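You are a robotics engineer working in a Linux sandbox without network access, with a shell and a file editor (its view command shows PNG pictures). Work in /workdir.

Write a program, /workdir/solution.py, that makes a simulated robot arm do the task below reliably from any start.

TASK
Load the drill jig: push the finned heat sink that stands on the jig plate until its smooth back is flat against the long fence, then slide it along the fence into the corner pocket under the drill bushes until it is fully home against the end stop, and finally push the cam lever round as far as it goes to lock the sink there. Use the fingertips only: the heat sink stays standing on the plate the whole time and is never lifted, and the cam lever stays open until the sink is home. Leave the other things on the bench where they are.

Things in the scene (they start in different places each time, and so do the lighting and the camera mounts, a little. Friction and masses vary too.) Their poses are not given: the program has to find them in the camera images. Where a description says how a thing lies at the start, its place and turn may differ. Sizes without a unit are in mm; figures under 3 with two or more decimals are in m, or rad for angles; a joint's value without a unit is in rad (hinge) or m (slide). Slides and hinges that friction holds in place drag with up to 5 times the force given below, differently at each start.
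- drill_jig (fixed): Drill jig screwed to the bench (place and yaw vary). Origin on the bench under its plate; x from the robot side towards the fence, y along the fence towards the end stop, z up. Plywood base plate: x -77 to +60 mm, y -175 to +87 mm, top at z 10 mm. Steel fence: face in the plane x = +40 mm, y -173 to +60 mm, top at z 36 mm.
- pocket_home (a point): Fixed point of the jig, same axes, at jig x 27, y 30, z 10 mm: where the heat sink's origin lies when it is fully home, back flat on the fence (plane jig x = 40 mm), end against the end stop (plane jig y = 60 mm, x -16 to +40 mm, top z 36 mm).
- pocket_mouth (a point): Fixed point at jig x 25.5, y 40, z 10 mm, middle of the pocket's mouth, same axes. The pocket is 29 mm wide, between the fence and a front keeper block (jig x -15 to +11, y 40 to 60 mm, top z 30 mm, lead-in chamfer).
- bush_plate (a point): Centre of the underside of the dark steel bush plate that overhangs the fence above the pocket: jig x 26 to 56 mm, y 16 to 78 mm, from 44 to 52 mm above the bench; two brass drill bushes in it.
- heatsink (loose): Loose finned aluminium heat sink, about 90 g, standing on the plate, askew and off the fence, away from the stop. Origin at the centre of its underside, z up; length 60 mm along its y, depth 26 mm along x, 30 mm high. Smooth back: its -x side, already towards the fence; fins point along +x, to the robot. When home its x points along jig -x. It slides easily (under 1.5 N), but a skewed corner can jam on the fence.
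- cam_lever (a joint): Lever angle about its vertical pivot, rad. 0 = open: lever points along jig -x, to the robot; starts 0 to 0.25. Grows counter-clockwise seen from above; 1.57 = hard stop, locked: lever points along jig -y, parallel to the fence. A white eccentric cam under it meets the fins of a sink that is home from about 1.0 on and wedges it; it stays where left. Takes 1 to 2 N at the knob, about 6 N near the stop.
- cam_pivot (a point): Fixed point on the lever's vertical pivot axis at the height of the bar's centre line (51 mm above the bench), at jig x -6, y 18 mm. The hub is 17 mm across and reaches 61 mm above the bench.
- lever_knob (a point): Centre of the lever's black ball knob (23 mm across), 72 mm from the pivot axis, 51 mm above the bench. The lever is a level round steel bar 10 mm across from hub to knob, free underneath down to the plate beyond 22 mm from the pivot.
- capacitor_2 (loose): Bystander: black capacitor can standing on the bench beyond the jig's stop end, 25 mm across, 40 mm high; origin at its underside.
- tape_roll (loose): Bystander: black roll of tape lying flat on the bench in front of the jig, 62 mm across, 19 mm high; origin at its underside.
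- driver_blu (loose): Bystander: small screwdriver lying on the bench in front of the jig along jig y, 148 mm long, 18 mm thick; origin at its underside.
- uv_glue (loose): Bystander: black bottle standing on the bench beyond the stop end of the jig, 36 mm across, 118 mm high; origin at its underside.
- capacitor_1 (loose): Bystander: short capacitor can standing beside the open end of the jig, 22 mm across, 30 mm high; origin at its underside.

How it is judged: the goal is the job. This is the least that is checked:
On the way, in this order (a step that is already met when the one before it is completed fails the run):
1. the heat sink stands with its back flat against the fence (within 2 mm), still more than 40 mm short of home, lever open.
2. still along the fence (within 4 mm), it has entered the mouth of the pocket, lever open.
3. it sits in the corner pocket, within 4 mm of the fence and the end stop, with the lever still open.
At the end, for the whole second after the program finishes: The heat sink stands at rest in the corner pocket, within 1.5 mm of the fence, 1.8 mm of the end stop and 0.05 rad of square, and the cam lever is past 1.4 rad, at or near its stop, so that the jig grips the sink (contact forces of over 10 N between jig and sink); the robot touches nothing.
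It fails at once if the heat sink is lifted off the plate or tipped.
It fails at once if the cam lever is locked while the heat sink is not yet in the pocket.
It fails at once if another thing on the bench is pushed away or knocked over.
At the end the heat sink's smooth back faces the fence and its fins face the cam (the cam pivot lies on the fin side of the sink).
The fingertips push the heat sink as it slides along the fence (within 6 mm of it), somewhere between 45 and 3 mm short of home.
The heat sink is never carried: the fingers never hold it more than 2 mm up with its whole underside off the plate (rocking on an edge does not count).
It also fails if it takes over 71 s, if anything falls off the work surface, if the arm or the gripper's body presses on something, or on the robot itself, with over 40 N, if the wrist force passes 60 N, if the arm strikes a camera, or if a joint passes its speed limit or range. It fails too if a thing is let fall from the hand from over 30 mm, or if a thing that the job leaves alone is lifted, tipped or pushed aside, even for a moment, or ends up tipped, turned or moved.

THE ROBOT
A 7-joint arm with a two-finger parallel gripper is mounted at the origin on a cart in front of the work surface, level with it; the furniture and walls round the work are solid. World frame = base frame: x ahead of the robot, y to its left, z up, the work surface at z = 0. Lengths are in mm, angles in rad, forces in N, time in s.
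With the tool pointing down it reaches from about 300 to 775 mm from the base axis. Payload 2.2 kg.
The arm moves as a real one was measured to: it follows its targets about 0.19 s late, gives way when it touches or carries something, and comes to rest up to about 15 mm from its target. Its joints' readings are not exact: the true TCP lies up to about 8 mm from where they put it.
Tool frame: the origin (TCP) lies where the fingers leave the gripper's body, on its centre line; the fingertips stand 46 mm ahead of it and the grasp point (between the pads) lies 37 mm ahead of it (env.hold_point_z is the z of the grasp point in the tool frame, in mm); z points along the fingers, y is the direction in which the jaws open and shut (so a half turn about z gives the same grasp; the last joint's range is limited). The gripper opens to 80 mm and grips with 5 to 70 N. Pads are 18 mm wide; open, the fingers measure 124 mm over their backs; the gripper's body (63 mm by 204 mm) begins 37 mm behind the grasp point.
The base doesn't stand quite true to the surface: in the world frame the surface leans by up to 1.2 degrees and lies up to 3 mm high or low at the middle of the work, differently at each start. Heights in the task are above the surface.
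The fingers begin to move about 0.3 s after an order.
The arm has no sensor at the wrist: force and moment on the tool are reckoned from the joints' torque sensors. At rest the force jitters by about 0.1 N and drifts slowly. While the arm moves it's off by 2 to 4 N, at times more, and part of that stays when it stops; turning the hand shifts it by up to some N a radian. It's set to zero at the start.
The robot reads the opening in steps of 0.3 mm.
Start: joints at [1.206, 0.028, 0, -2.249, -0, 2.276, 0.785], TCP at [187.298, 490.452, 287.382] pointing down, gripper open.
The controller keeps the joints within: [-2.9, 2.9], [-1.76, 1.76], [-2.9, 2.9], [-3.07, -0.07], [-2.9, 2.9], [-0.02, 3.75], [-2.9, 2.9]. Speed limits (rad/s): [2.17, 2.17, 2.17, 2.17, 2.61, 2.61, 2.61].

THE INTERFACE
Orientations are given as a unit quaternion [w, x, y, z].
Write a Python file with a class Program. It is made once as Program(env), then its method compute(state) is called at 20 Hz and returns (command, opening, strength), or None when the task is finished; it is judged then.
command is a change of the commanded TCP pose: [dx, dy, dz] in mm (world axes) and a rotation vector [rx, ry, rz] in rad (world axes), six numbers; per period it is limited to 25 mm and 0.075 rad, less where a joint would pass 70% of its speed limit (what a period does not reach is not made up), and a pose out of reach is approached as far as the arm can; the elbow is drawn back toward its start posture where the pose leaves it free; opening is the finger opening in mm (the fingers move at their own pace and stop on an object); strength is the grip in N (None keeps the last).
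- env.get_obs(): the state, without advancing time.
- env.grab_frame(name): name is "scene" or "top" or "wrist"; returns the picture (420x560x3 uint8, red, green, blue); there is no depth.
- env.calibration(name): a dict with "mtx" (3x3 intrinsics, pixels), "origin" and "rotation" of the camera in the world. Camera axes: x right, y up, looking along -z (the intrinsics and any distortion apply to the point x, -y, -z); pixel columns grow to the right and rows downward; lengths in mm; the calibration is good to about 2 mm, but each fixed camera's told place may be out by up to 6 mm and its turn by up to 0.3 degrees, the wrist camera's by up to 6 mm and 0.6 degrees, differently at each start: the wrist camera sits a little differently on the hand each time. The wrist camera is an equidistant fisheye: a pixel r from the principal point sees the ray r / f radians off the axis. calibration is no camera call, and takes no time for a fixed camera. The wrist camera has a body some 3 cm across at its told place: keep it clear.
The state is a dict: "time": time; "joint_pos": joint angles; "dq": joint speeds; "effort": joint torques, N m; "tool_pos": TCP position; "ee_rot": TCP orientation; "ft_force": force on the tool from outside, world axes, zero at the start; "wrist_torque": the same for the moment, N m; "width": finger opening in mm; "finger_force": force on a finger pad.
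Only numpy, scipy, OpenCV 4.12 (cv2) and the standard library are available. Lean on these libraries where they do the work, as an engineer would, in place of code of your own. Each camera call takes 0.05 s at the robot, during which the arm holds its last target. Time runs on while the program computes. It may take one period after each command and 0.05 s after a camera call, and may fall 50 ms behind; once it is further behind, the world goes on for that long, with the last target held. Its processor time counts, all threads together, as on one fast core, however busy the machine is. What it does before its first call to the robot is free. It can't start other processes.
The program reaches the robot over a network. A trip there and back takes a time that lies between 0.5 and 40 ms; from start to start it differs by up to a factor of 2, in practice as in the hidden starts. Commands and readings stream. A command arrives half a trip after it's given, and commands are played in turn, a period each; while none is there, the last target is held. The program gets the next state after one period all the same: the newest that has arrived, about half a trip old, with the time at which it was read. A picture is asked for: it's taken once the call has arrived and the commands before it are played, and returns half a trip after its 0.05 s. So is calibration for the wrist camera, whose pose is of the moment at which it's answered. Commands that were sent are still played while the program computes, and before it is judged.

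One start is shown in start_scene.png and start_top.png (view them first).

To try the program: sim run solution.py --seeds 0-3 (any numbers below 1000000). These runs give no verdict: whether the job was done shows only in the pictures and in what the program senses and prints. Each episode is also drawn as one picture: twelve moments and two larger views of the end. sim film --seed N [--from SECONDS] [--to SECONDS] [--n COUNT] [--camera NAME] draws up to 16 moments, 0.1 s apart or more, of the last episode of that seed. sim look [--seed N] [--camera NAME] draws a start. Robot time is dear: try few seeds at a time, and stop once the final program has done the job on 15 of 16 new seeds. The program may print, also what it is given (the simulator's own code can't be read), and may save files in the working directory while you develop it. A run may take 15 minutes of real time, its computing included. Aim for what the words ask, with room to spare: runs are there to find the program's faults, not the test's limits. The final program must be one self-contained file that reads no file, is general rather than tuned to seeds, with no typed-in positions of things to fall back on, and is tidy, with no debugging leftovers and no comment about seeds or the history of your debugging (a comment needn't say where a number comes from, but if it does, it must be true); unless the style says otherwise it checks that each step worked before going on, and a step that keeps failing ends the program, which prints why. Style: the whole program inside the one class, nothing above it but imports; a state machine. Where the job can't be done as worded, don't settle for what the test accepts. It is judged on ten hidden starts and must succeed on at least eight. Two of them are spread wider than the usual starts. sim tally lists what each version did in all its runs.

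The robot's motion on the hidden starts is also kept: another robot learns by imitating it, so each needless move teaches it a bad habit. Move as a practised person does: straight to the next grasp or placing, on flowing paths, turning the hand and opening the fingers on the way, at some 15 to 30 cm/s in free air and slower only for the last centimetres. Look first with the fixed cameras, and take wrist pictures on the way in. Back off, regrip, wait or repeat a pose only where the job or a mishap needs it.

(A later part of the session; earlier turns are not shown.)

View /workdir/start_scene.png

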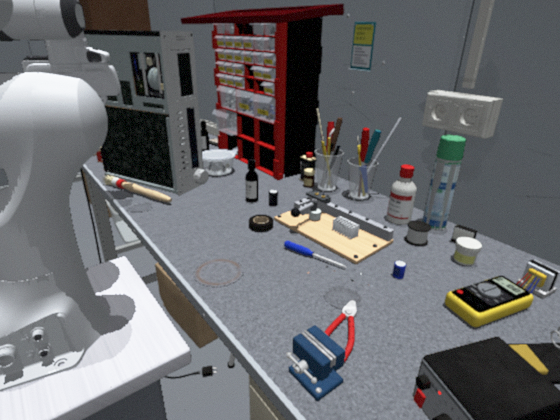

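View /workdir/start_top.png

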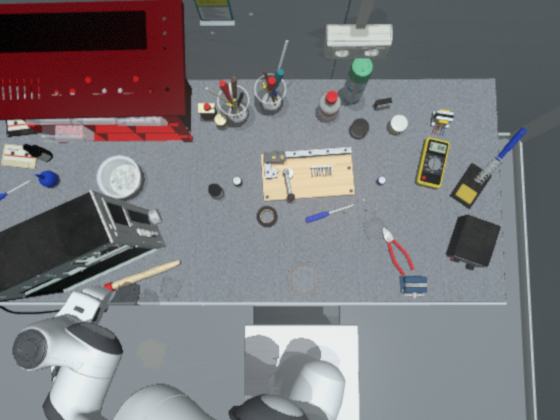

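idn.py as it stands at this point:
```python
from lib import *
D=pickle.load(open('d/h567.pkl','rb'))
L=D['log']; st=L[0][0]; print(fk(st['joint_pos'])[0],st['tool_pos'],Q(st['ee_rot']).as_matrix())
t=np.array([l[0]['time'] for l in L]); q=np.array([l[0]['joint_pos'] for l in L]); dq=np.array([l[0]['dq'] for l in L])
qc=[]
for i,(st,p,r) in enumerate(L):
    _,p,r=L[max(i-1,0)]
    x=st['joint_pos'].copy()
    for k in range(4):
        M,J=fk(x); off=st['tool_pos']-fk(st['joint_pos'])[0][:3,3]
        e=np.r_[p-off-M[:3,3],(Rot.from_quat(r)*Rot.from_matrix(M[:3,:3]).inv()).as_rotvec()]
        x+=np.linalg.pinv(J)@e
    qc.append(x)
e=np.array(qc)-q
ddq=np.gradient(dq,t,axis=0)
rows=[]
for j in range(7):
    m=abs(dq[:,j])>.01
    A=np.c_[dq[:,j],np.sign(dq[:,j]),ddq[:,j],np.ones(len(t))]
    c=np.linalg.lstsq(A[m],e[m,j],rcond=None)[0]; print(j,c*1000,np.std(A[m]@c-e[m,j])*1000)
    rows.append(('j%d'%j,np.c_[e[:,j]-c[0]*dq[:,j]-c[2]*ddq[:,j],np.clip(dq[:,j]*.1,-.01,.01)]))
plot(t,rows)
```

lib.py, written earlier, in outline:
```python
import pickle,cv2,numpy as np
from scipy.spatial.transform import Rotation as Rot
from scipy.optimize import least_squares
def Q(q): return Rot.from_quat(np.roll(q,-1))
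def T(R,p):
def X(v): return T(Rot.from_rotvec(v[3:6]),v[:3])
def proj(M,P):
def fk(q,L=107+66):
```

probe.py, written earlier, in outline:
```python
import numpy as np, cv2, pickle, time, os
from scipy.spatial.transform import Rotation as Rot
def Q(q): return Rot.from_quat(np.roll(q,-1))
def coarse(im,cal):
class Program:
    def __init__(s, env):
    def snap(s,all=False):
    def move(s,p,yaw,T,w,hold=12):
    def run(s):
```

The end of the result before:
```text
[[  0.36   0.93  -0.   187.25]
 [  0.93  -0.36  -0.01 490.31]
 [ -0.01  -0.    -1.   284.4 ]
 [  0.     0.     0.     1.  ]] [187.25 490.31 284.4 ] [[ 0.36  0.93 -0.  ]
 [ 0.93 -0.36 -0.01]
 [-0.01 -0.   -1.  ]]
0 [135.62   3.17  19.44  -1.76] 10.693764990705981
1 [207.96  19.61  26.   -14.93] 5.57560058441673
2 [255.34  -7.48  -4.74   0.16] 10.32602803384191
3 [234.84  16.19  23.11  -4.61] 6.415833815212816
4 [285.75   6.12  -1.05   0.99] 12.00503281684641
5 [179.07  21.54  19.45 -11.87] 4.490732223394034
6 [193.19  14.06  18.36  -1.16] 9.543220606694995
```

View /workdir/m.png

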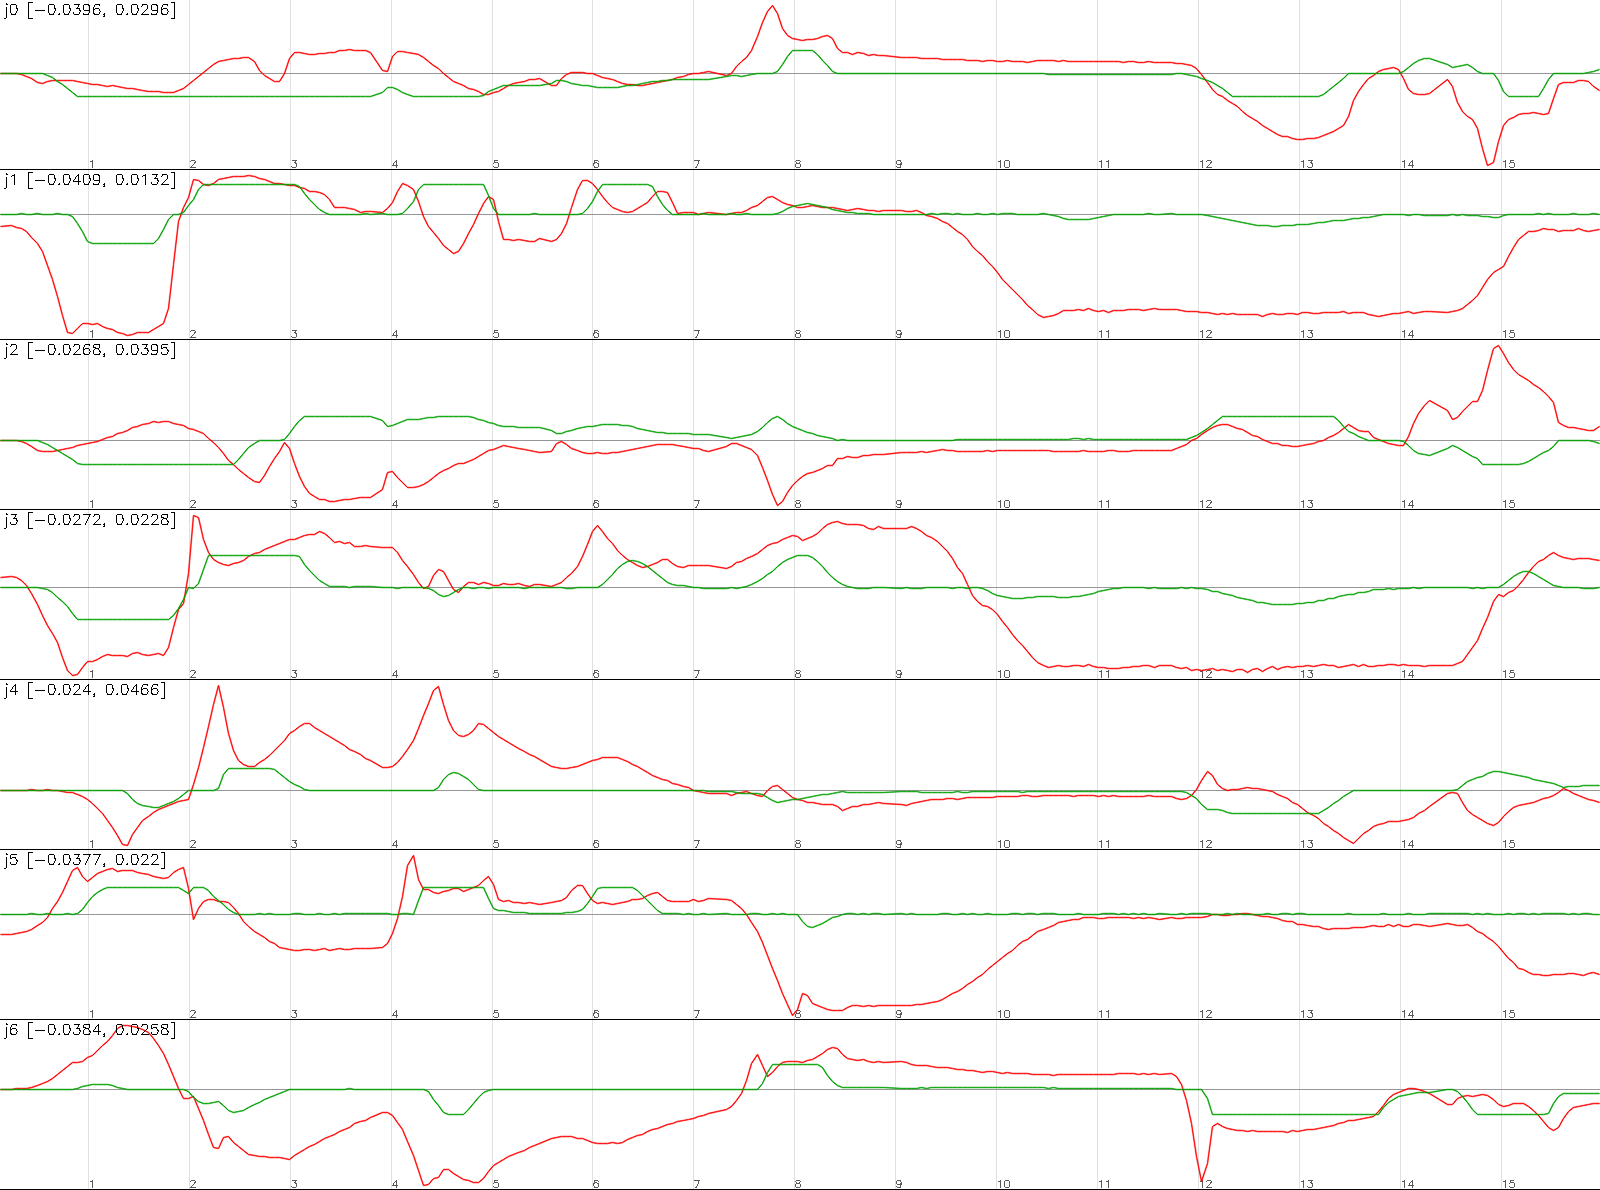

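```bash
cd /workdir; sed -i '/^ddq=/,$d' idn.py; cat >> idn.py <<'E'
ddq=np.gradient(dq,t,axis=0)
Js=np.array([fk(x,107)[1] for x in q]); Js[:,:3]/=1000
Kq=np.array([40,30,50,25,35,25,10.]); Dq=np.array([4,6,5,5,3,2,1.])
for kx in [200,400,750,1500]:
  Kx=np.array([kx]*3+[15]*3); Dx=np.array([37.]*3+[2]*3)
  Km=np.diag(Kq)+np.einsum('tai,a,taj->tij',Js,Kx,Js); Dm=np.diag(Dq)+np.einsum('tai,a,taj->tij',Js,Dx,Js)
  tau=np.einsum('tij,tj->ti',Km,e); td=np.einsum('tij,tj->ti',Dm,dq); tk=np.einsum('tij,tj->ti',Km,dq); ta=np.einsum('tij,tj->ti',Km,ddq)
  rows=[]
  print(kx)
  for j in range(7):
    m=abs(dq[:,j])>.01
    A=np.c_[td[:,j],tk[:,j],ta[:,j],np.sign(dq[:,j]),np.ones(len(t))]
    c=np.linalg.lstsq(A[m],tau[m,j],rcond=None)[0]; print(j,c*[1,1,1000,1,1],np.std(A[m]@c-tau[m,j]).round(3), (np.std(A[m]@c-tau[m,j])/Km[:,j,j].mean()*1000).round(2))
    rows.append(('j%d'%j,np.c_[tau[:,j]-A[:,:3]@c[:3],np.clip(dq[:,j]*10,-1,1)]))
  if kx==400: plot(t,rows)
E
python3 idn.py
```

View /workdir/m.png

```text
[[  0.36   0.93  -0.   187.25]
 [  0.93  -0.36  -0.01 490.31]
 [ -0.01  -0.    -1.   284.4 ]
 [  0.     0.     0.     1.  ]] [187.25 490.31 284.4 ] [[ 0.36  0.93 -0.  ]
 [ 0.93 -0.36 -0.01]
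 [-0.01 -0.   -1.  ]]
200
0 [ 2.78 -0.25 17.34  0.16  0.  ] 0.223 1.97
1 [ 5.85 -0.94 25.63  0.91 -1.05] 0.183 1.75
2 [-0.54  0.3  11.59 -0.43  0.18] 0.539 4.32
3 [ 4.01 -0.58 20.48  0.66  0.26] 0.194 2.01
4 [-3.57  0.67 -1.13  0.17 -0.12] 0.423 8.45
5 [-0.71  0.19 13.01  0.7  -0.21] 0.061 1.39
6 [ 0.39  0.16 16.17  0.24 -0.08] 0.107 4.28
400
0 [-0.7   0.25 20.08  0.02  0.17] 0.405 2.37
1 [ 0.85  0.07 25.95  1.22 -1.53] 0.302 1.84
2 [ 2.3  -0.03 14.39 -0.22  0.02] 0.508 2.75
3 [ 1.54  0.   17.16  0.68  0.56] 0.136 0.89
4 [-0.96  0.35  1.36  0.27 -0.05] 0.448 8.92
5 [ 0.37  0.12  6.58  0.73 -0.14] 0.042 0.87
6 [ 0.39  0.16 16.17  0.24 -0.08] 0.107 4.28
750
0 [-0.61  0.22 18.93  0.09  0.2 ] 0.528 1.94
1 [ 0.51  0.14 25.41  1.75 -2.45] 0.567 2.12
2 [ 0.79  0.15 15.58 -0.25  0.03] 0.685 2.37
3 [ 1.27  0.1  15.96  0.92  1.13] 0.216 0.86
4 [ 0.46  0.17  2.74  0.42 -0.05] 0.451 8.95
5 [-0.29  0.23  9.77  0.7   0.01] 0.16 2.94
6 [ 0.39  0.16 16.17  0.24 -0.08] 0.107 4.28
1500
0 [-0.55  0.2  18.34  0.29  0.26] 0.874 1.79
1 [ 0.39  0.17 24.97  2.89 -4.41] 1.138 2.32
2 [ 0.49  0.17 16.73 -0.14 -0.02] 1.106 2.15
3 [ 1.52  0.13 15.27  1.45  2.37] 0.431 0.93
4 [ 0.57  0.15  4.27  0.51 -0.08] 0.445 8.77
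5 [ 1.38  0.21 19.73  0.5   0.32] 0.394 5.73
6 [ 0.39  0.16 16.17  0.24 -0.08] 0.107 4.28
```

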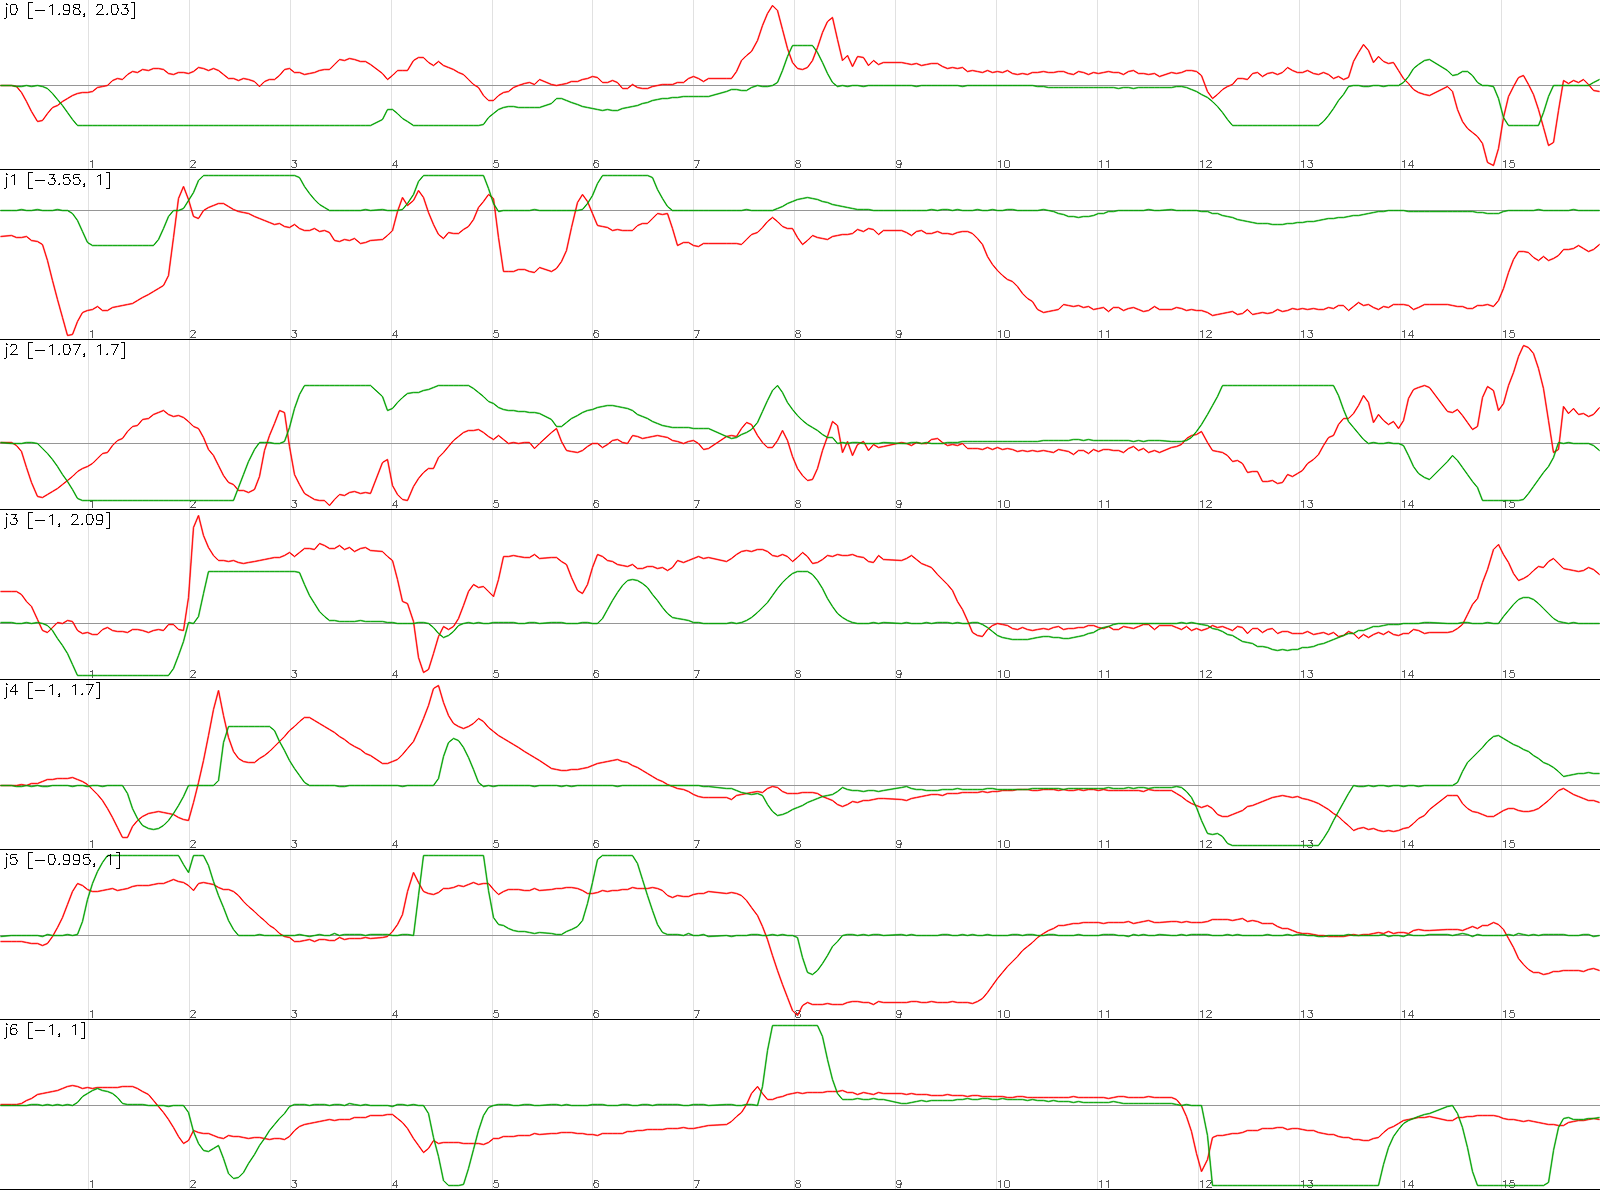

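```bash
cd /workdir; cat > arm.py <<'E'
from lib import *
Kq=np.array([40,30,50,25,35,25,10.]); Dq=np.array([4,6,5,5,3,2,1.]); Kx=np.array([400]*3+[15]*3); Dx=np.array([37.]*3+[2]*3)
ms=[4.97,.65,3.23,3.59,1.23,1.67,1.6]; cs=np.array([[0,0,-48],[0,-29,3],[28,39,-67],[-53,104,27],[-12,41,-38],[60,-14,-10],[5,0,110]])
q0=np.array([1.206,0.028,0,-2.249,0,2.276,0.785])
def mass(q,arm):
    M=np.eye(4); ax=[];o=[]; H=np.eye(7)*arm
    for i,((a,d,s),t) in enumerate(zip(DH,q)):
        ca,sa=(1,0) if s==0 else (0,s); c,n=np.cos(t),np.sin(t)
        M=M@np.array([[c,-n,0,a],[n*ca,c*ca,-sa,-sa*d],[n*sa,c*sa,ca,ca*d],[0,0,0,1]]); ax.append(M[:3,2]);o.append(M[:3,3])
        A=np.array(ax); Jv=np.cross(A,M[:3,:3]@cs[i]+M[:3,3]-np.array(o))/1000; H[:i+1,:i+1]+=ms[i]*Jv@Jv.T+.015*A@A.T
    return H
class Arm:
    def __init__(s,P):
        s.P=P; s.q=q0.copy(); s.q[1]+=.0057; s.v=np.zeros(7); s.qc=q0.copy(); s.hist=[(-1,q0.copy()),(0,q0.copy())]; s.t=0; s.qf=q0.copy(); s.fr=np.zeros(7)
    def command(s,p,R):
        x=s.qc; M,J=fk(x); x=x+(np.eye(7)-np.linalg.pinv(J)@J)@(q0-x)*s.P[3]
        for k in range(2):
            M,J=fk(x); x=x+np.linalg.pinv(J)@np.r_[p-M[:3,3],(R*Rot.from_matrix(M[:3,:3]).inv()).as_rotvec()]
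        s.hist+=[(s.t+1e-6,s.qc),(s.t+.05,x)]; s.qc=x
    def step(s,T):
        delay,tf,arm=s.P[:3]; f=np.array(s.P[4:11]); J=fk(s.q,107)[1]; J[:3]/=1000
        K=np.diag(Kq)+J.T@(Kx[:,None]*J); D=np.diag(Dq)+J.T@(Dx[:,None]*J); H=mass(s.q,arm)
        ts=np.array([h[0] for h in s.hist[-16:]]); qs=np.array([h[1] for h in s.hist[-16:]]); n=10; h=T/n
        Wi=inv(H+h*D)
        for i in range(n):
            s.t+=h; qd=np.array([np.interp(s.t-delay,np.maximum.accumulate(ts),qs[:,j]) for j in range(7)]); s.qf+=(qd-s.qf)*(1-np.exp(-h/max(tf,1e-4)))
            v=Wi@(H@s.v+h*(K@(s.qf-s.q)+J.T@np.array([0,0,-2.3,0,0,0])+s.fr))
            for _ in range(3):
                for j in range(7):
                    nf=min(f[j],max(-f[j],s.fr[j]-v[j]/(h*Wi[j,j]))); v+=Wi[:,j]*h*(nf-s.fr[j]); s.fr[j]=nf
            s.v=v; s.q=s.q+h*v
if __name__=='__main__':
    L=pickle.load(open('d/h567.pkl','rb'))['log']; t=np.array([l[0]['time'] for l in L])
    def res(P,full=False):
        a=Arm(P); out=[]
        for i in range(len(L)-1):
            dt=t[i+1]-t[i]
            if dt>.06: a.step(dt-.05); dt=.05
            a.command(L[i][1],Rot.from_quat(L[i][2])); a.step(dt); M=fk(a.q)[0]; st=L[i+1][0]
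            out.append(np.r_[M[:3,3]-st['tool_pos'],(Rot.from_matrix(M[:3,:3])*Q(st['ee_rot']).inv()).as_rotvec()*200,(a.q[2]-st['joint_pos'][2])*30])
        return np.array(out) if full else np.array(out).ravel()
    r=least_squares(res,[.04,.02,.15,.05,.5,1.1,.5,.7,.5,.7,.25],diff_step=.03,x_scale='jac',max_nfev=12,bounds=(0,3),loss='soft_l1'); print(list(r.x.round(3)),res(r.x,1).std(0))
E
time python3 arm.py
```

```bash
cd /workdir; cat > ba2.py <<'E'
from lib import *
from scipy.ndimage import map_coordinates as mc
D=pickle.load(open('d/h567.pkl','rb')); M,LP=pickle.load(open('ba0.pkl','rb'))
for i,pts in [(6,dict(p1=(263,155),b1=(518,247),b2=(505,294),hub=(416,328),stop=(430,188),keep=(408,219),f1=(488,328))),(7,dict(b1=(506,36),b2=(504,99),hub=(398,117),keep=(375,19),f1=(492,179),f2=(475,267)))]:
    r=least_squares(lambda v:np.r_[(proj(M[i]@X(v),[LP[k] for k in pts])-list(pts.values())).ravel(),v[3:]*300],np.zeros(6)); M[i]=M[i]@X(r.x)
names=list(LP); P=np.array([LP[k] for k in names]); rad=np.array([2.2]*7+[1.5,1.5,2.6,2.2,1.8,1.5,1.5])
def circ(c,r,n=16): a=np.arange(n)*2*np.pi/n; return c+r*np.c_[np.cos(a),np.sin(a),0*a]
def meas(img,Mi,A,B,rng):
    a=proj(Mi,A); n=proj(Mi,B)-a; n/=np.linalg.norm(n,axis=1)[:,None]; s=np.arange(-rng,rng+.01,.25)
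    g=a[:,None]+s[None,:,None]*n[:,None]; pr=mc(img,[g[...,1],g[...,0]],order=1,mode='nearest'); d=np.gradient(pr,axis=1)*4
    d=cv2.GaussianBlur(d,(9,1),2); k=d.argmax(1); ok=(a[:,0]>4)&(a[:,0]<555)&(a[:,1]>4)&(a[:,1]<320)&(k>0)&(k<len(s)-1)
    return a+n*s[k][:,None],n,d.max(1)*ok
def line(a,b,n=25): return np.linspace(a,b,n)
def model(P,rad,ex,Mi):
    cam=inv(Mi)[:3,3]; A=[circ(p,r) for p,r in zip(P,rad)]; B=[circ(p,r+.5) for p,r in zip(P,rad)]
    E=[(line([-77,80,10],[-77,-170,10]),[1,0,0]),(line([-72,-175,10],[30,-175,10]),[0,1,0]),(line([-72,87,10],[-35,87,10]),[0,-1,0])]
    z=36 if cam[0]>40 else 10; E.append((line([40,5,z],[40,-150,z]),[-1,0,0]))
    z=10 if cam[0]>54 else 36; E.append((line([ex[0],5,z],[ex[0],-150,z]),[1,0,0]) if cam[0]>54 else (line([40,5,10],[40,-150,10]),[-1,0,0]))
    return np.vstack(A+[e[0] for e in E]),np.vstack(B+[e[0]+e[1] for e in E]),len(A)*16
ex=np.array([54.]); idx=range(1,8)
for it,rng in enumerate([5,4,3,2,2,2]):
    obs=[]
    for i in idx:
        f=D['im'][i][0].astype(np.float32); lum=np.log(f.mean(2)+10); ch=(f[...,0]-f[...,2])/(f[...,0]+f[...,2]+30)*4
        A,B,k=model(P,rad,ex,M[i]); a=meas(lum,M[i],A[:k],B[:k],rng); b=meas(ch,M[i],A[k:],B[k:],rng)
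        p,n,w=[np.concatenate(x) for x in zip(a,b)]; obs.append((p,n,w>.08))
    def un(x): return x[:42].reshape(14,3),x[42:56],x[56:57],[M[i]@X(x[57+6*j:63+6*j]) for j,i in enumerate(idx)]
    def res(x):
        p,r,e,Ms=un(x); return np.concatenate([((proj(m,model(p,r,e,m)[0])-o[0])*o[1]).sum(1)[o[2]] for m,o in zip(Ms,obs)])
    r=least_squares(res,np.r_[P.ravel(),rad,ex,np.zeros(42)],loss='cauchy',f_scale=.7,x_scale='jac',max_nfev=15); P,rad,ex,Ms=un(r.x); M[1:]=Ms; print(np.median(abs(r.fun)),len(r.fun))
for k,p,r in zip(names,P,rad): print(k,p,r.round(2))
print(ex)
pickle.dump(M,open('ba1.pkl','wb'))
# hand-eye from the motions
Tt=[T(Q(o['ee_rot']),o['tool_pos']) for _,_,o,_ in D['im']]; C=inv(Tt[0])@T(Q(D['im'][0][1]['rotation']),D['im'][0][1]['origin'])
J0=Tt[2]@C@M[2]; pts=np.array([[0,0,10],[0,-120,10],[-70,0,10],[40,-60,40.]])
def res(x): return np.r_[np.concatenate([((inv(J0@X(x[6:]))@Tt[i]@X(x[:6])@C@M[i])[:3]@np.c_[pts,[1]*4].T-pts.T).ravel() for i in idx]),x[:3]*.05,x[3:6]*30]
r=least_squares(res,np.zeros(12)); print(r.x[:6]*[1,1,1,57,57,57],(X(r.x[:6])@C)[:3,3]-C[:3,3]); print(r.fun[:84].reshape(7,12))
pickle.dump((C,X(r.x[:6])@C),open('he.pkl','wb'))
E
time python3 ba2.py
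```

```text
[np.float64(0.017), np.float64(0.076), np.float64(0.084), np.float64(0.073), np.float64(0.284), np.float64(0.705), np.float64(0.219), np.float64(0.73), np.float64(0.745), np.float64(0.183), np.float64(0.278)] [0.9  0.94 1.16 1.11 1.26 0.58 2.93]

real	1m7.564s
user	1m9.942s
sys	0m0.116s
```

```text
1.2500000000000027 1485
0.2609301104258801 1387
0.1717417020484053 1639
0.12879950788848682 1664
0.12061346493670899 1663
0.17456229643244897 1661
f1 [ 47.94 -10.05  39.86] 2.07
f2 [ 47.91 -55.24  39.82] 2.05
f3 [  47.88 -105.44   39.87] 2.05
f4 [  47.89 -155.29   40.43] 2.03
p1 [-67.08  76.91  14.75] 2.4
p2 [  -0.25 -165.31   14.37] 2.41
p3 [ -67.57 -165.49   14.23] 2.38
b1 [37.51 49.03 56.68] 1.62
b2 [37.52 26.02 56.66] 1.61
hub [-5.85 18.03 61.88] 2.7
stop [ 0.03 68.96 40.48] 2.05
keep [-6.04 53.52 34.41] 1.7
s1 [50.52 37.52 56.03] 1.39
s2 [50.52 22.01 56.03] 1.38
[-56436.45]
[ 3.69  0.02 -5.91  0.95 -0.33  1.59] [ 4.26  3.13 -5.61]
[[ 0.74  0.35  0.74  0.59 -0.38 -0.37 -0.15 -0.57  0.21 -0.04  0.31  0.03]
 [ 0.18  0.    0.18  0.12 -0.02 -0.02  0.09 -0.17  0.26 -0.13  0.33  0.02]
 [-0.31 -0.33 -0.31 -0.27 -0.01 -0.01  0.   -0.11  0.13 -0.25  0.24 -0.12]
 [-0.26 -0.31 -0.26 -0.31  0.2   0.2   0.23  0.07  0.06 -0.38  0.01 -0.12]
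 [-0.11 -0.17 -0.11 -0.16  0.28  0.28  0.32  0.15  0.13 -0.33  0.09 -0.08]
 [ 0.05  0.59  0.05  0.16  0.63  0.63  0.31  0.91 -0.02  0.38 -0.39  0.38]
 [-0.29 -0.13 -0.29 -0.14 -0.71 -0.7  -0.8  -0.27 -0.77  0.75 -0.59 -0.12]]

real	0m15.078s
user	0m28.416s
sys	0m0.180s
```

```bash
cd /workdir; cat > fg.py <<'E'
from lib import *
from scipy.ndimage import map_coordinates as mc
D=pickle.load(open('d/h567.pkl','rb')); C,Che=pickle.load(open('he.pkl','rb'))
ims=[(i[0],i[2]['width'],0) for i in D['im']]+[(cv2.imread('pics/look_%d.png'%i)[...,::-1],80.57,i-10) for i in range(11,23)]
# clicked corners, view 2 (w=30.1): pad outer tip, pad outer top front, pad outer top rear, grey outer tip, grey outer top
px={2:[(746,977),(736,1070),(757,1177),(703,974),(685,1072),(1175,970),(1205,1057),(1166,1166),(1215,967),(1252,1056)]}
px={2:np.array(px[2])/3-.33}
px[0]=np.array([(343,66),(314,155),(351,262),(305,65),(268,152),(1193,53),(1235,133),(1182,242),(1227,50),(1270,128)])/3-.33+[60,300]
px[4]=np.array([(700,1159),(702,1252),(713,1358),(655,1157),(651,1254),(869,1155),(887,1246),(857,1355),(910,1152),(938,1244)])/3-.33+[60,300-360]
def pts(g,w):
    p=np.array([[g[0],g[1],46.4],[g[2],g[3],g[4]],[-g[2],g[3],g[4]],[g[0],g[5],46.4],[g[2],g[6],g[4]]])+[0,w/2,0]
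    return np.vstack([p*[1,-1,1],p])
def res(x): return np.r_[np.concatenate([(proj(inv(X(x[:6])@C),pts(x[6:],ims[i][1]))-px[i]).ravel() for i in px]),x[3:6]*100]
r=least_squares(res,[0]*6+[9,10,9,10,28,14,14]); print(r.x[:6]*[1,1,1,57,57,57],(X(r.x[:6])@C)[:3,3]-C[:3,3],r.x[6:],r.fun)
print(C.round(5))
E
python3 fg.py
```

```text
[ 4.3  -0.89  4.44  0.36 -0.59 -0.05] [ 4.77 -0.67  5.23] [ 9.6   9.06  9.03  8.52 32.57 13.84 14.11] [-0.29  0.03  1.29  0.26 -2.41  0.53 -0.34  0.6  -0.21 -1.13  0.44 -0.36 -1.09  0.38  0.88 -0.08  0.21 -0.25 -0.17 -0.85  0.3   0.13  1.33  0.14 -0.5   0.41 -0.16 -0.53  0.04 -0.55 -0.3  -0.26 -1.09
  0.22  0.96 -0.54 -0.46 -0.49  1.05 -0.21  0.17 -0.12  2.27  0.24 -2.96  0.82  0.59  0.52  0.47 -0.45 -0.04  0.11 -1.41  0.59  1.51  0.17  0.25  0.54 -0.53  0.22  0.64 -1.04 -0.09]
[[  0.     0.93   0.37  83.21]
 [  1.    -0.     0.   -12.22]
 [  0.     0.37  -0.93 -47.02]
 [  0.     0.     0.     1.  ]]
```

```bash
cd /workdir; cat > fg2.py <<'E'
from lib import *
from scipy.ndimage import map_coordinates as mc
D=pickle.load(open('d/h567.pkl','rb')); C,Che=pickle.load(open('he.pkl','rb'))
ims=[(i[0],i[2]['width']-.0,0) for i in D['im']]+[(cv2.imread('pics/look_%d.png'%i)[...,::-1],80.57,i-10) for i in range(11,23)]
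def model(g,w):
    a,b,c=[g[0],g[1],46.4],[g[2],g[3],g[4]],[-g[2],g[5],g[6]]
    E=[([g[0],2,46.4],a,[0,0,1]),(a,b,[0,1,0]),(b,c,[0,1,0]),(c,[c[0],2,c[2]],[-1,0,0])]
    A=np.vstack([np.linspace(p,q,12)[2:-2] for p,q,n in E])+[0,w/2,0]; Tn=np.repeat([np.subtract(q,p) for p,q,n in E],8,0)*.02; N=np.repeat([n for p,q,n in E],8,0)*.3
    m=lambda P:np.vstack([P,P*[1,-1,1]])
    return m(A),m(A+Tn),m(A+N)
def nrm(M,A,Tn,N):
    a=proj(M,A); t=proj(M,Tn)-a; n=t[:,::-1]*[1,-1]; n/=np.linalg.norm(n,axis=1)[:,None]; n*=np.sign((n*(proj(M,N)-a)).sum(1))[:,None]; return a,n
def cam(x): 
    c=C.copy(); c[:3,3]+=x[:3]; c[:3,:3]=Rot.from_rotvec(x[3:]).as_matrix()@C[:3,:3]; return inv(c)
g=np.array([9.3,9,9,8.6,32.5,8.6,32.5]); xs=np.zeros((13,6)); L=[np.log(i[0].mean(2)+10) for i in ims]
G=[(cv2.Sobel(cv2.GaussianBlur(l,(0,0),1.5),-1,1,0),cv2.Sobel(cv2.GaussianBlur(l,(0,0),1.5),-1,0,1)) for l in L]
for i,(im,w,s) in enumerate(ims):
    if s==0 and i>0: continue
    best=(-1e9,)
    a0,n=nrm(cam(np.zeros(6)),*model(g,w))
    for d in np.mgrid[-8:8.1:1,-8:8.1:1,-8:8.1:2].reshape(3,-1).T:
        a=np.int32(proj(cam(np.r_[d,0,0,0]),model(g,w)[0])+.5).clip(0,[559,419]); sc=np.clip(G[i][0][a[:,1],a[:,0]]*n[:,0]+G[i][1][a[:,1],a[:,0]]*n[:,1],-1,1).sum()
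        if sc>best[0]: best=(sc,d)
    xs[s,:3]=best[1]
for rng in [4,3,2,2]:
    obs=[]
    for (im,w,s),l in zip(ims,L):
        a,n=nrm(cam(xs[s]),*model(g,w)); t=np.arange(-rng,rng+.01,.1); p=a[:,None]+t[None,:,None]*n[:,None]
        d=cv2.GaussianBlur(np.gradient(mc(im.mean(2),[p[...,1],p[...,0]],order=1,mode='nearest'),axis=1)*10,(21,1),5); k=d.argmax(1); obs.append((a+n*t[k][:,None],n,d.max(1)>4))
    def res(x):
        g=x[:7]; xs=x[7:].reshape(13,6)
        return np.concatenate([((proj(cam(xs[s]),model(g,w)[0])-o[0])*o[1]).sum(1)[o[2]] for (im,w,s),o in zip(ims,obs)]+[xs[:,:3].ravel()/3*.3,xs[:,3:].ravel()/.005*.3])
    r=least_squares(res,np.r_[g,xs.ravel()],loss='soft_l1',f_scale=.5,x_scale='jac',max_nfev=20); g=r.x[:7]; xs=r.x[7:].reshape(13,6); print(g,np.median(abs(r.fun)))
print(xs*[1,1,1,57,57,57],xs.mean(0))
out=[]
for i in [0,2,4,8,9,10,11,12]:
    im,w,s=ims[i]; z=cv2.resize(im,None,fx=3,fy=3,interpolation=cv2.INTER_CUBIC)
    for p in proj(cam(xs[s]),model(g,w)[0]): cv2.circle(z,tuple(np.int32(p*3+1.5)),1,(255,0,0),-1)
    out.append(z[930:1200,300:])
cv2.imwrite('m.png',np.vstack(out)[...,::-1])
E
time python3 fg2.py
```

View /workdir/m.png

```text
[ 6.78  9.62  8.65  8.44 31.38  7.3  29.65] 0.1604605729659056
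[ 6.83  9.59  8.66  8.4  31.37  7.31 29.72] 0.15373275398597008
[ 6.84  9.59  8.66  8.4  31.37  7.32 29.74] 0.1726148754486848
[ 6.84  9.6   8.68  8.39 31.35  7.32 29.74] 0.1813941452785824
[[ 0.55 -0.89  1.43  0.32  1.04 -0.22]
 [ 2.17 -1.51  1.89  0.28  0.1  -0.09]
 [-4.64 -0.67  6.94 -0.2  -0.07 -0.16]
 [-2.3  -3.24  6.16  0.14 -0.07 -0.15]
 [ 0.2  -2.11  4.64 -0.15 -0.02  0.05]
 [-4.15  4.06  6.9  -0.32  0.09 -0.22]
 [ 0.07  0.73  6.76  0.15  0.06 -0.15]
 [-6.24 -0.31  7.09 -0.06 -0.13 -0.65]
 [ 0.52 -1.7   7.71  0.03  0.02 -0.31]
 [-0.62  1.81  3.65 -0.05 -0.08 -0.51]
 [-3.15 -1.1   5.56 -0.26  0.07  0.05]
 [-4.5  -0.71  4.79 -0.   -0.02 -0.2 ]
 [ 0.03 -1.36  1.8  -0.18 -0.04  0.04]] [-1.7  -0.54  5.03 -0.    0.   -0.  ]

real	0m12.746s
user	0m22.292s
sys	0m0.747s
```

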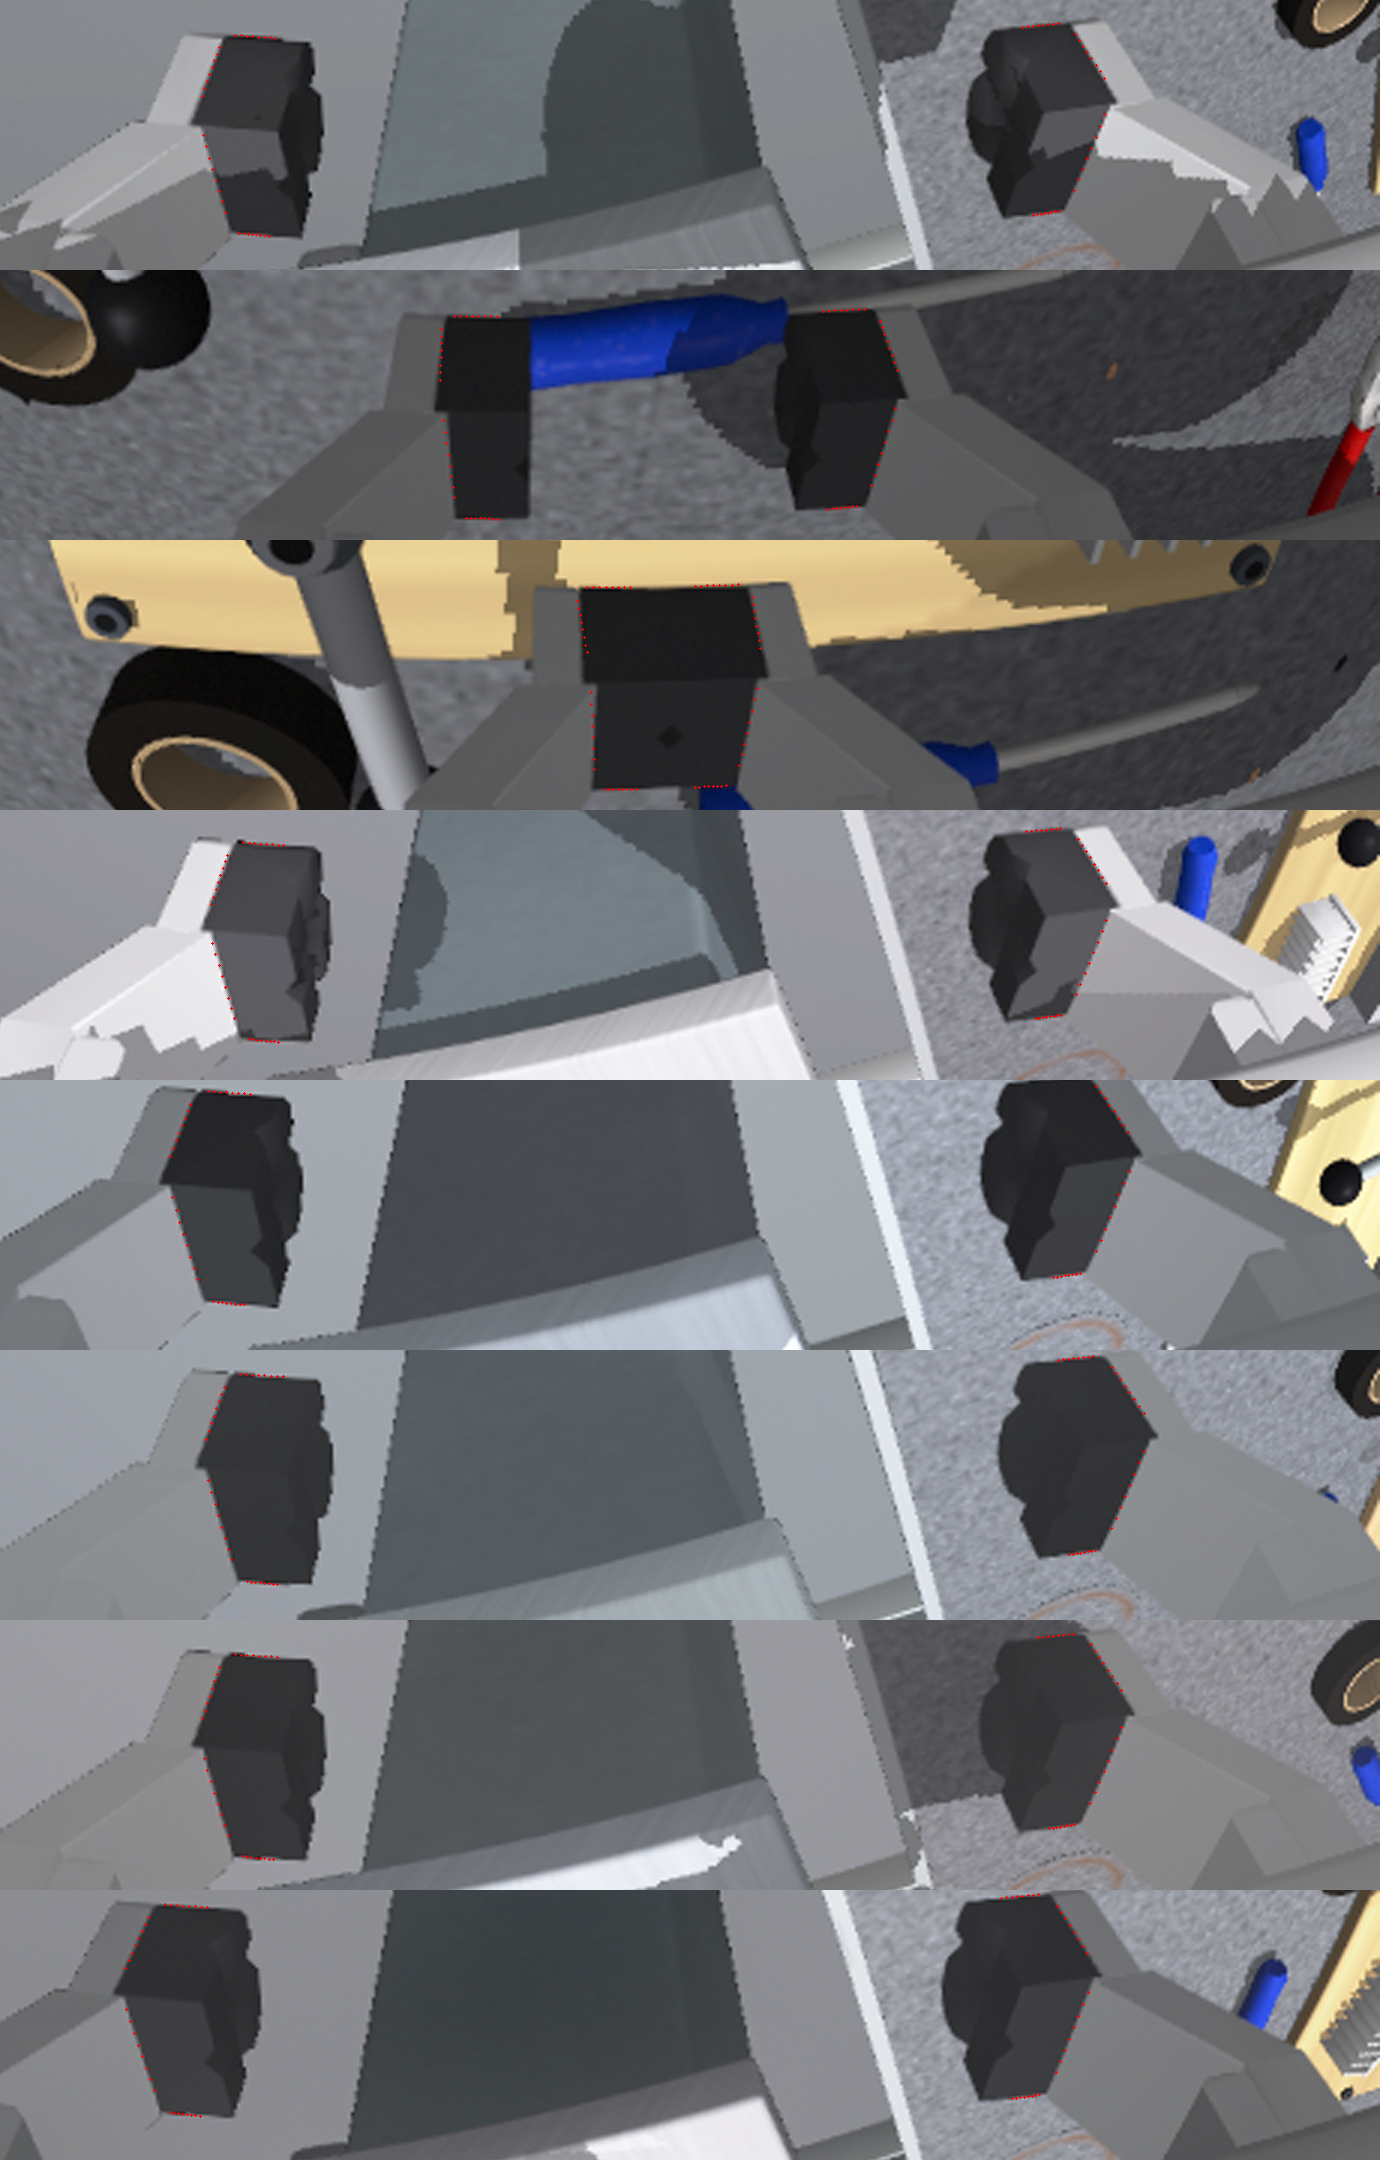

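```bash
cd /workdir; sed -i 's/\[g\[0\],g\[1\],46.4\]/[g[0],g[1],g[7]]/; s/\[-g\[2\],g\[5\],g\[6\]\]/[g[8],g[5],g[6]]/; s/\[g\[0\],2,46.4\]/[g[0],2,g[7]]/; s/g=np.array(\[9.3,9,9,8.6,32.5,8.6,32.5\])/g=np.array([8.5,9.6,10.4,8.4,26.3,7.3,24.7,41.4,-7])/; s/x\[:7\]/x[:9]/g; s/x\[7:\]/x[9:]/g; s/\[2:-2\]/[2:-2]/' fg2.py; python3 fg2.py
cat > cl.py <<'E'
from lib import *
from probe import coarse
D=pickle.load(open('d/h567.pkl','rb'))
def ray(n,u,v):
    c=D[n][1];K=c['mtx']; return c['origin'],Q(c['rotation']).apply([(u-K[0,2])/K[0,0],-(v-K[1,2])/K[1,1],-1])
def at(n,u,v,z): o,d=ray(n,u,v); return o+d*(z-o[2])/d[2]
for k,(u,v,z) in dict(red=(331,97,150),redbase=(329,110,0),spray=(353,95,0),cup=(265,100,0),cup2=(232,110,0),pc=(162,248,0),pc2=(100,268,0),pc3=(0,297,0),lid=(358,128,30)).items(): print(k,at('top',u,v,z))
for i in [1,3,4,5,6,7,8,9,10]:
    print(coarse(cv2.imread('pics/look_%d.png'%i)[...,::-1],D['top'][1]))
cv2.imwrite('m.png',cv2.resize(np.hstack([D['top'][0][20:320,60:420],D['scene'][0][:300,140:500]]),None,fx=2.4,fy=2.4,interpolation=cv2.INTER_CUBIC)[...,::-1])
E
python3 cl.py
```

View /workdir/m.png

```text
[ 8.44  9.61 10.23  8.44 26.27  7.31 24.55 41.25 -7.03] 0.14981517247981302
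[ 8.45  9.58 10.24  8.41 26.24  7.31 24.55 41.21 -7.06] 0.15091836216025528
[ 8.45  9.58 10.24  8.41 26.23  7.32 24.56 41.21 -7.07] 0.17001732183454907
[ 8.45  9.58 10.22  8.41 26.24  7.31 24.55 41.21 -7.06] 0.1782412358136834
[[ 2.28 -0.89 -3.56  0.32  0.93 -0.22]
 [ 3.79 -1.58 -3.21  0.25  0.07 -0.11]
 [-3.03 -0.67  1.8  -0.2  -0.09 -0.16]
 [-0.69 -3.3   1.05  0.12 -0.1  -0.17]
 [ 1.79 -2.16 -0.48 -0.17 -0.04  0.03]
 [-2.54  4.06  1.78 -0.32  0.06 -0.21]
 [ 1.68  0.73  1.63  0.15  0.05 -0.15]
 [-4.64 -0.31  1.95 -0.06 -0.14 -0.64]
 [ 2.11 -1.75  2.58  0.02  0.   -0.33]
 [ 1.01  1.76 -1.44 -0.06 -0.12 -0.53]
 [-1.51 -1.04  0.46 -0.24  0.03  0.07]
 [-2.87 -0.73 -0.31 -0.01 -0.06 -0.21]
 [ 1.66 -1.4  -3.3  -0.19 -0.08  0.03]] [-0.07 -0.56 -0.08 -0.    0.   -0.  ]
red [762.83 -86.74 150.  ]
redbase [774.35 -93.15   0.  ]
spray [ 817.31 -165.64    0.  ]
cup [811.45  94.67   0.  ]
cup2 [784.51 193.08   0.  ]
pc [383.72 402.25   0.  ]
pc2 [331.77 581.31   0.  ]
pc3 [257.59 869.04   0.  ]
lid [ 709.11 -171.42   30.  ]
(137.1065216064453, 264.63568115234375) 0.11128170082183098
(array([567.87, 119.62,   0.  ]), np.float64(0.11128170082183098))
(136.8843994140625, 264.520263671875) 0.03871720653632926
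(array([567.52,  39.57,   0.  ]), np.float64(0.03871720653632926))
(267.6903076171875, 120.8532485961914) -0.33731598366943594
(array([487.33, 169.64,   0.  ]), np.float64(-0.33731598366943594))
(261.6322021484375, 134.81300354003906) -0.18645736213831743
(array([482.35,  79.79,   0.  ]), np.float64(-0.18645736213831743))
(261.6878662109375, 135.4361572265625) -0.1556768125752903
(array([534.81,  30.86,   0.  ]), np.float64(-0.1556768125752903))
(269.90069580078125, 141.51791381835938) -0.23613770016736346
(array([603.86,  90.3 ,   0.  ]), np.float64(-0.23613770016736346))
(138.19873046875, 265.0052795410156) 0.21507687299004252
(array([573.06, 121.14,   0.  ]), np.float64(0.21507687299004252))
(136.49752807617188, 263.2490234375) 0.17060085107371492
(array([532.46,  16.87,   0.  ]), np.float64(0.17060085107371492))
(263.2996826171875, 134.77542114257812) -0.2965207499852207
(array([512.69,  98.77,   0.  ]), np.float64(-0.2965207499852207))
```

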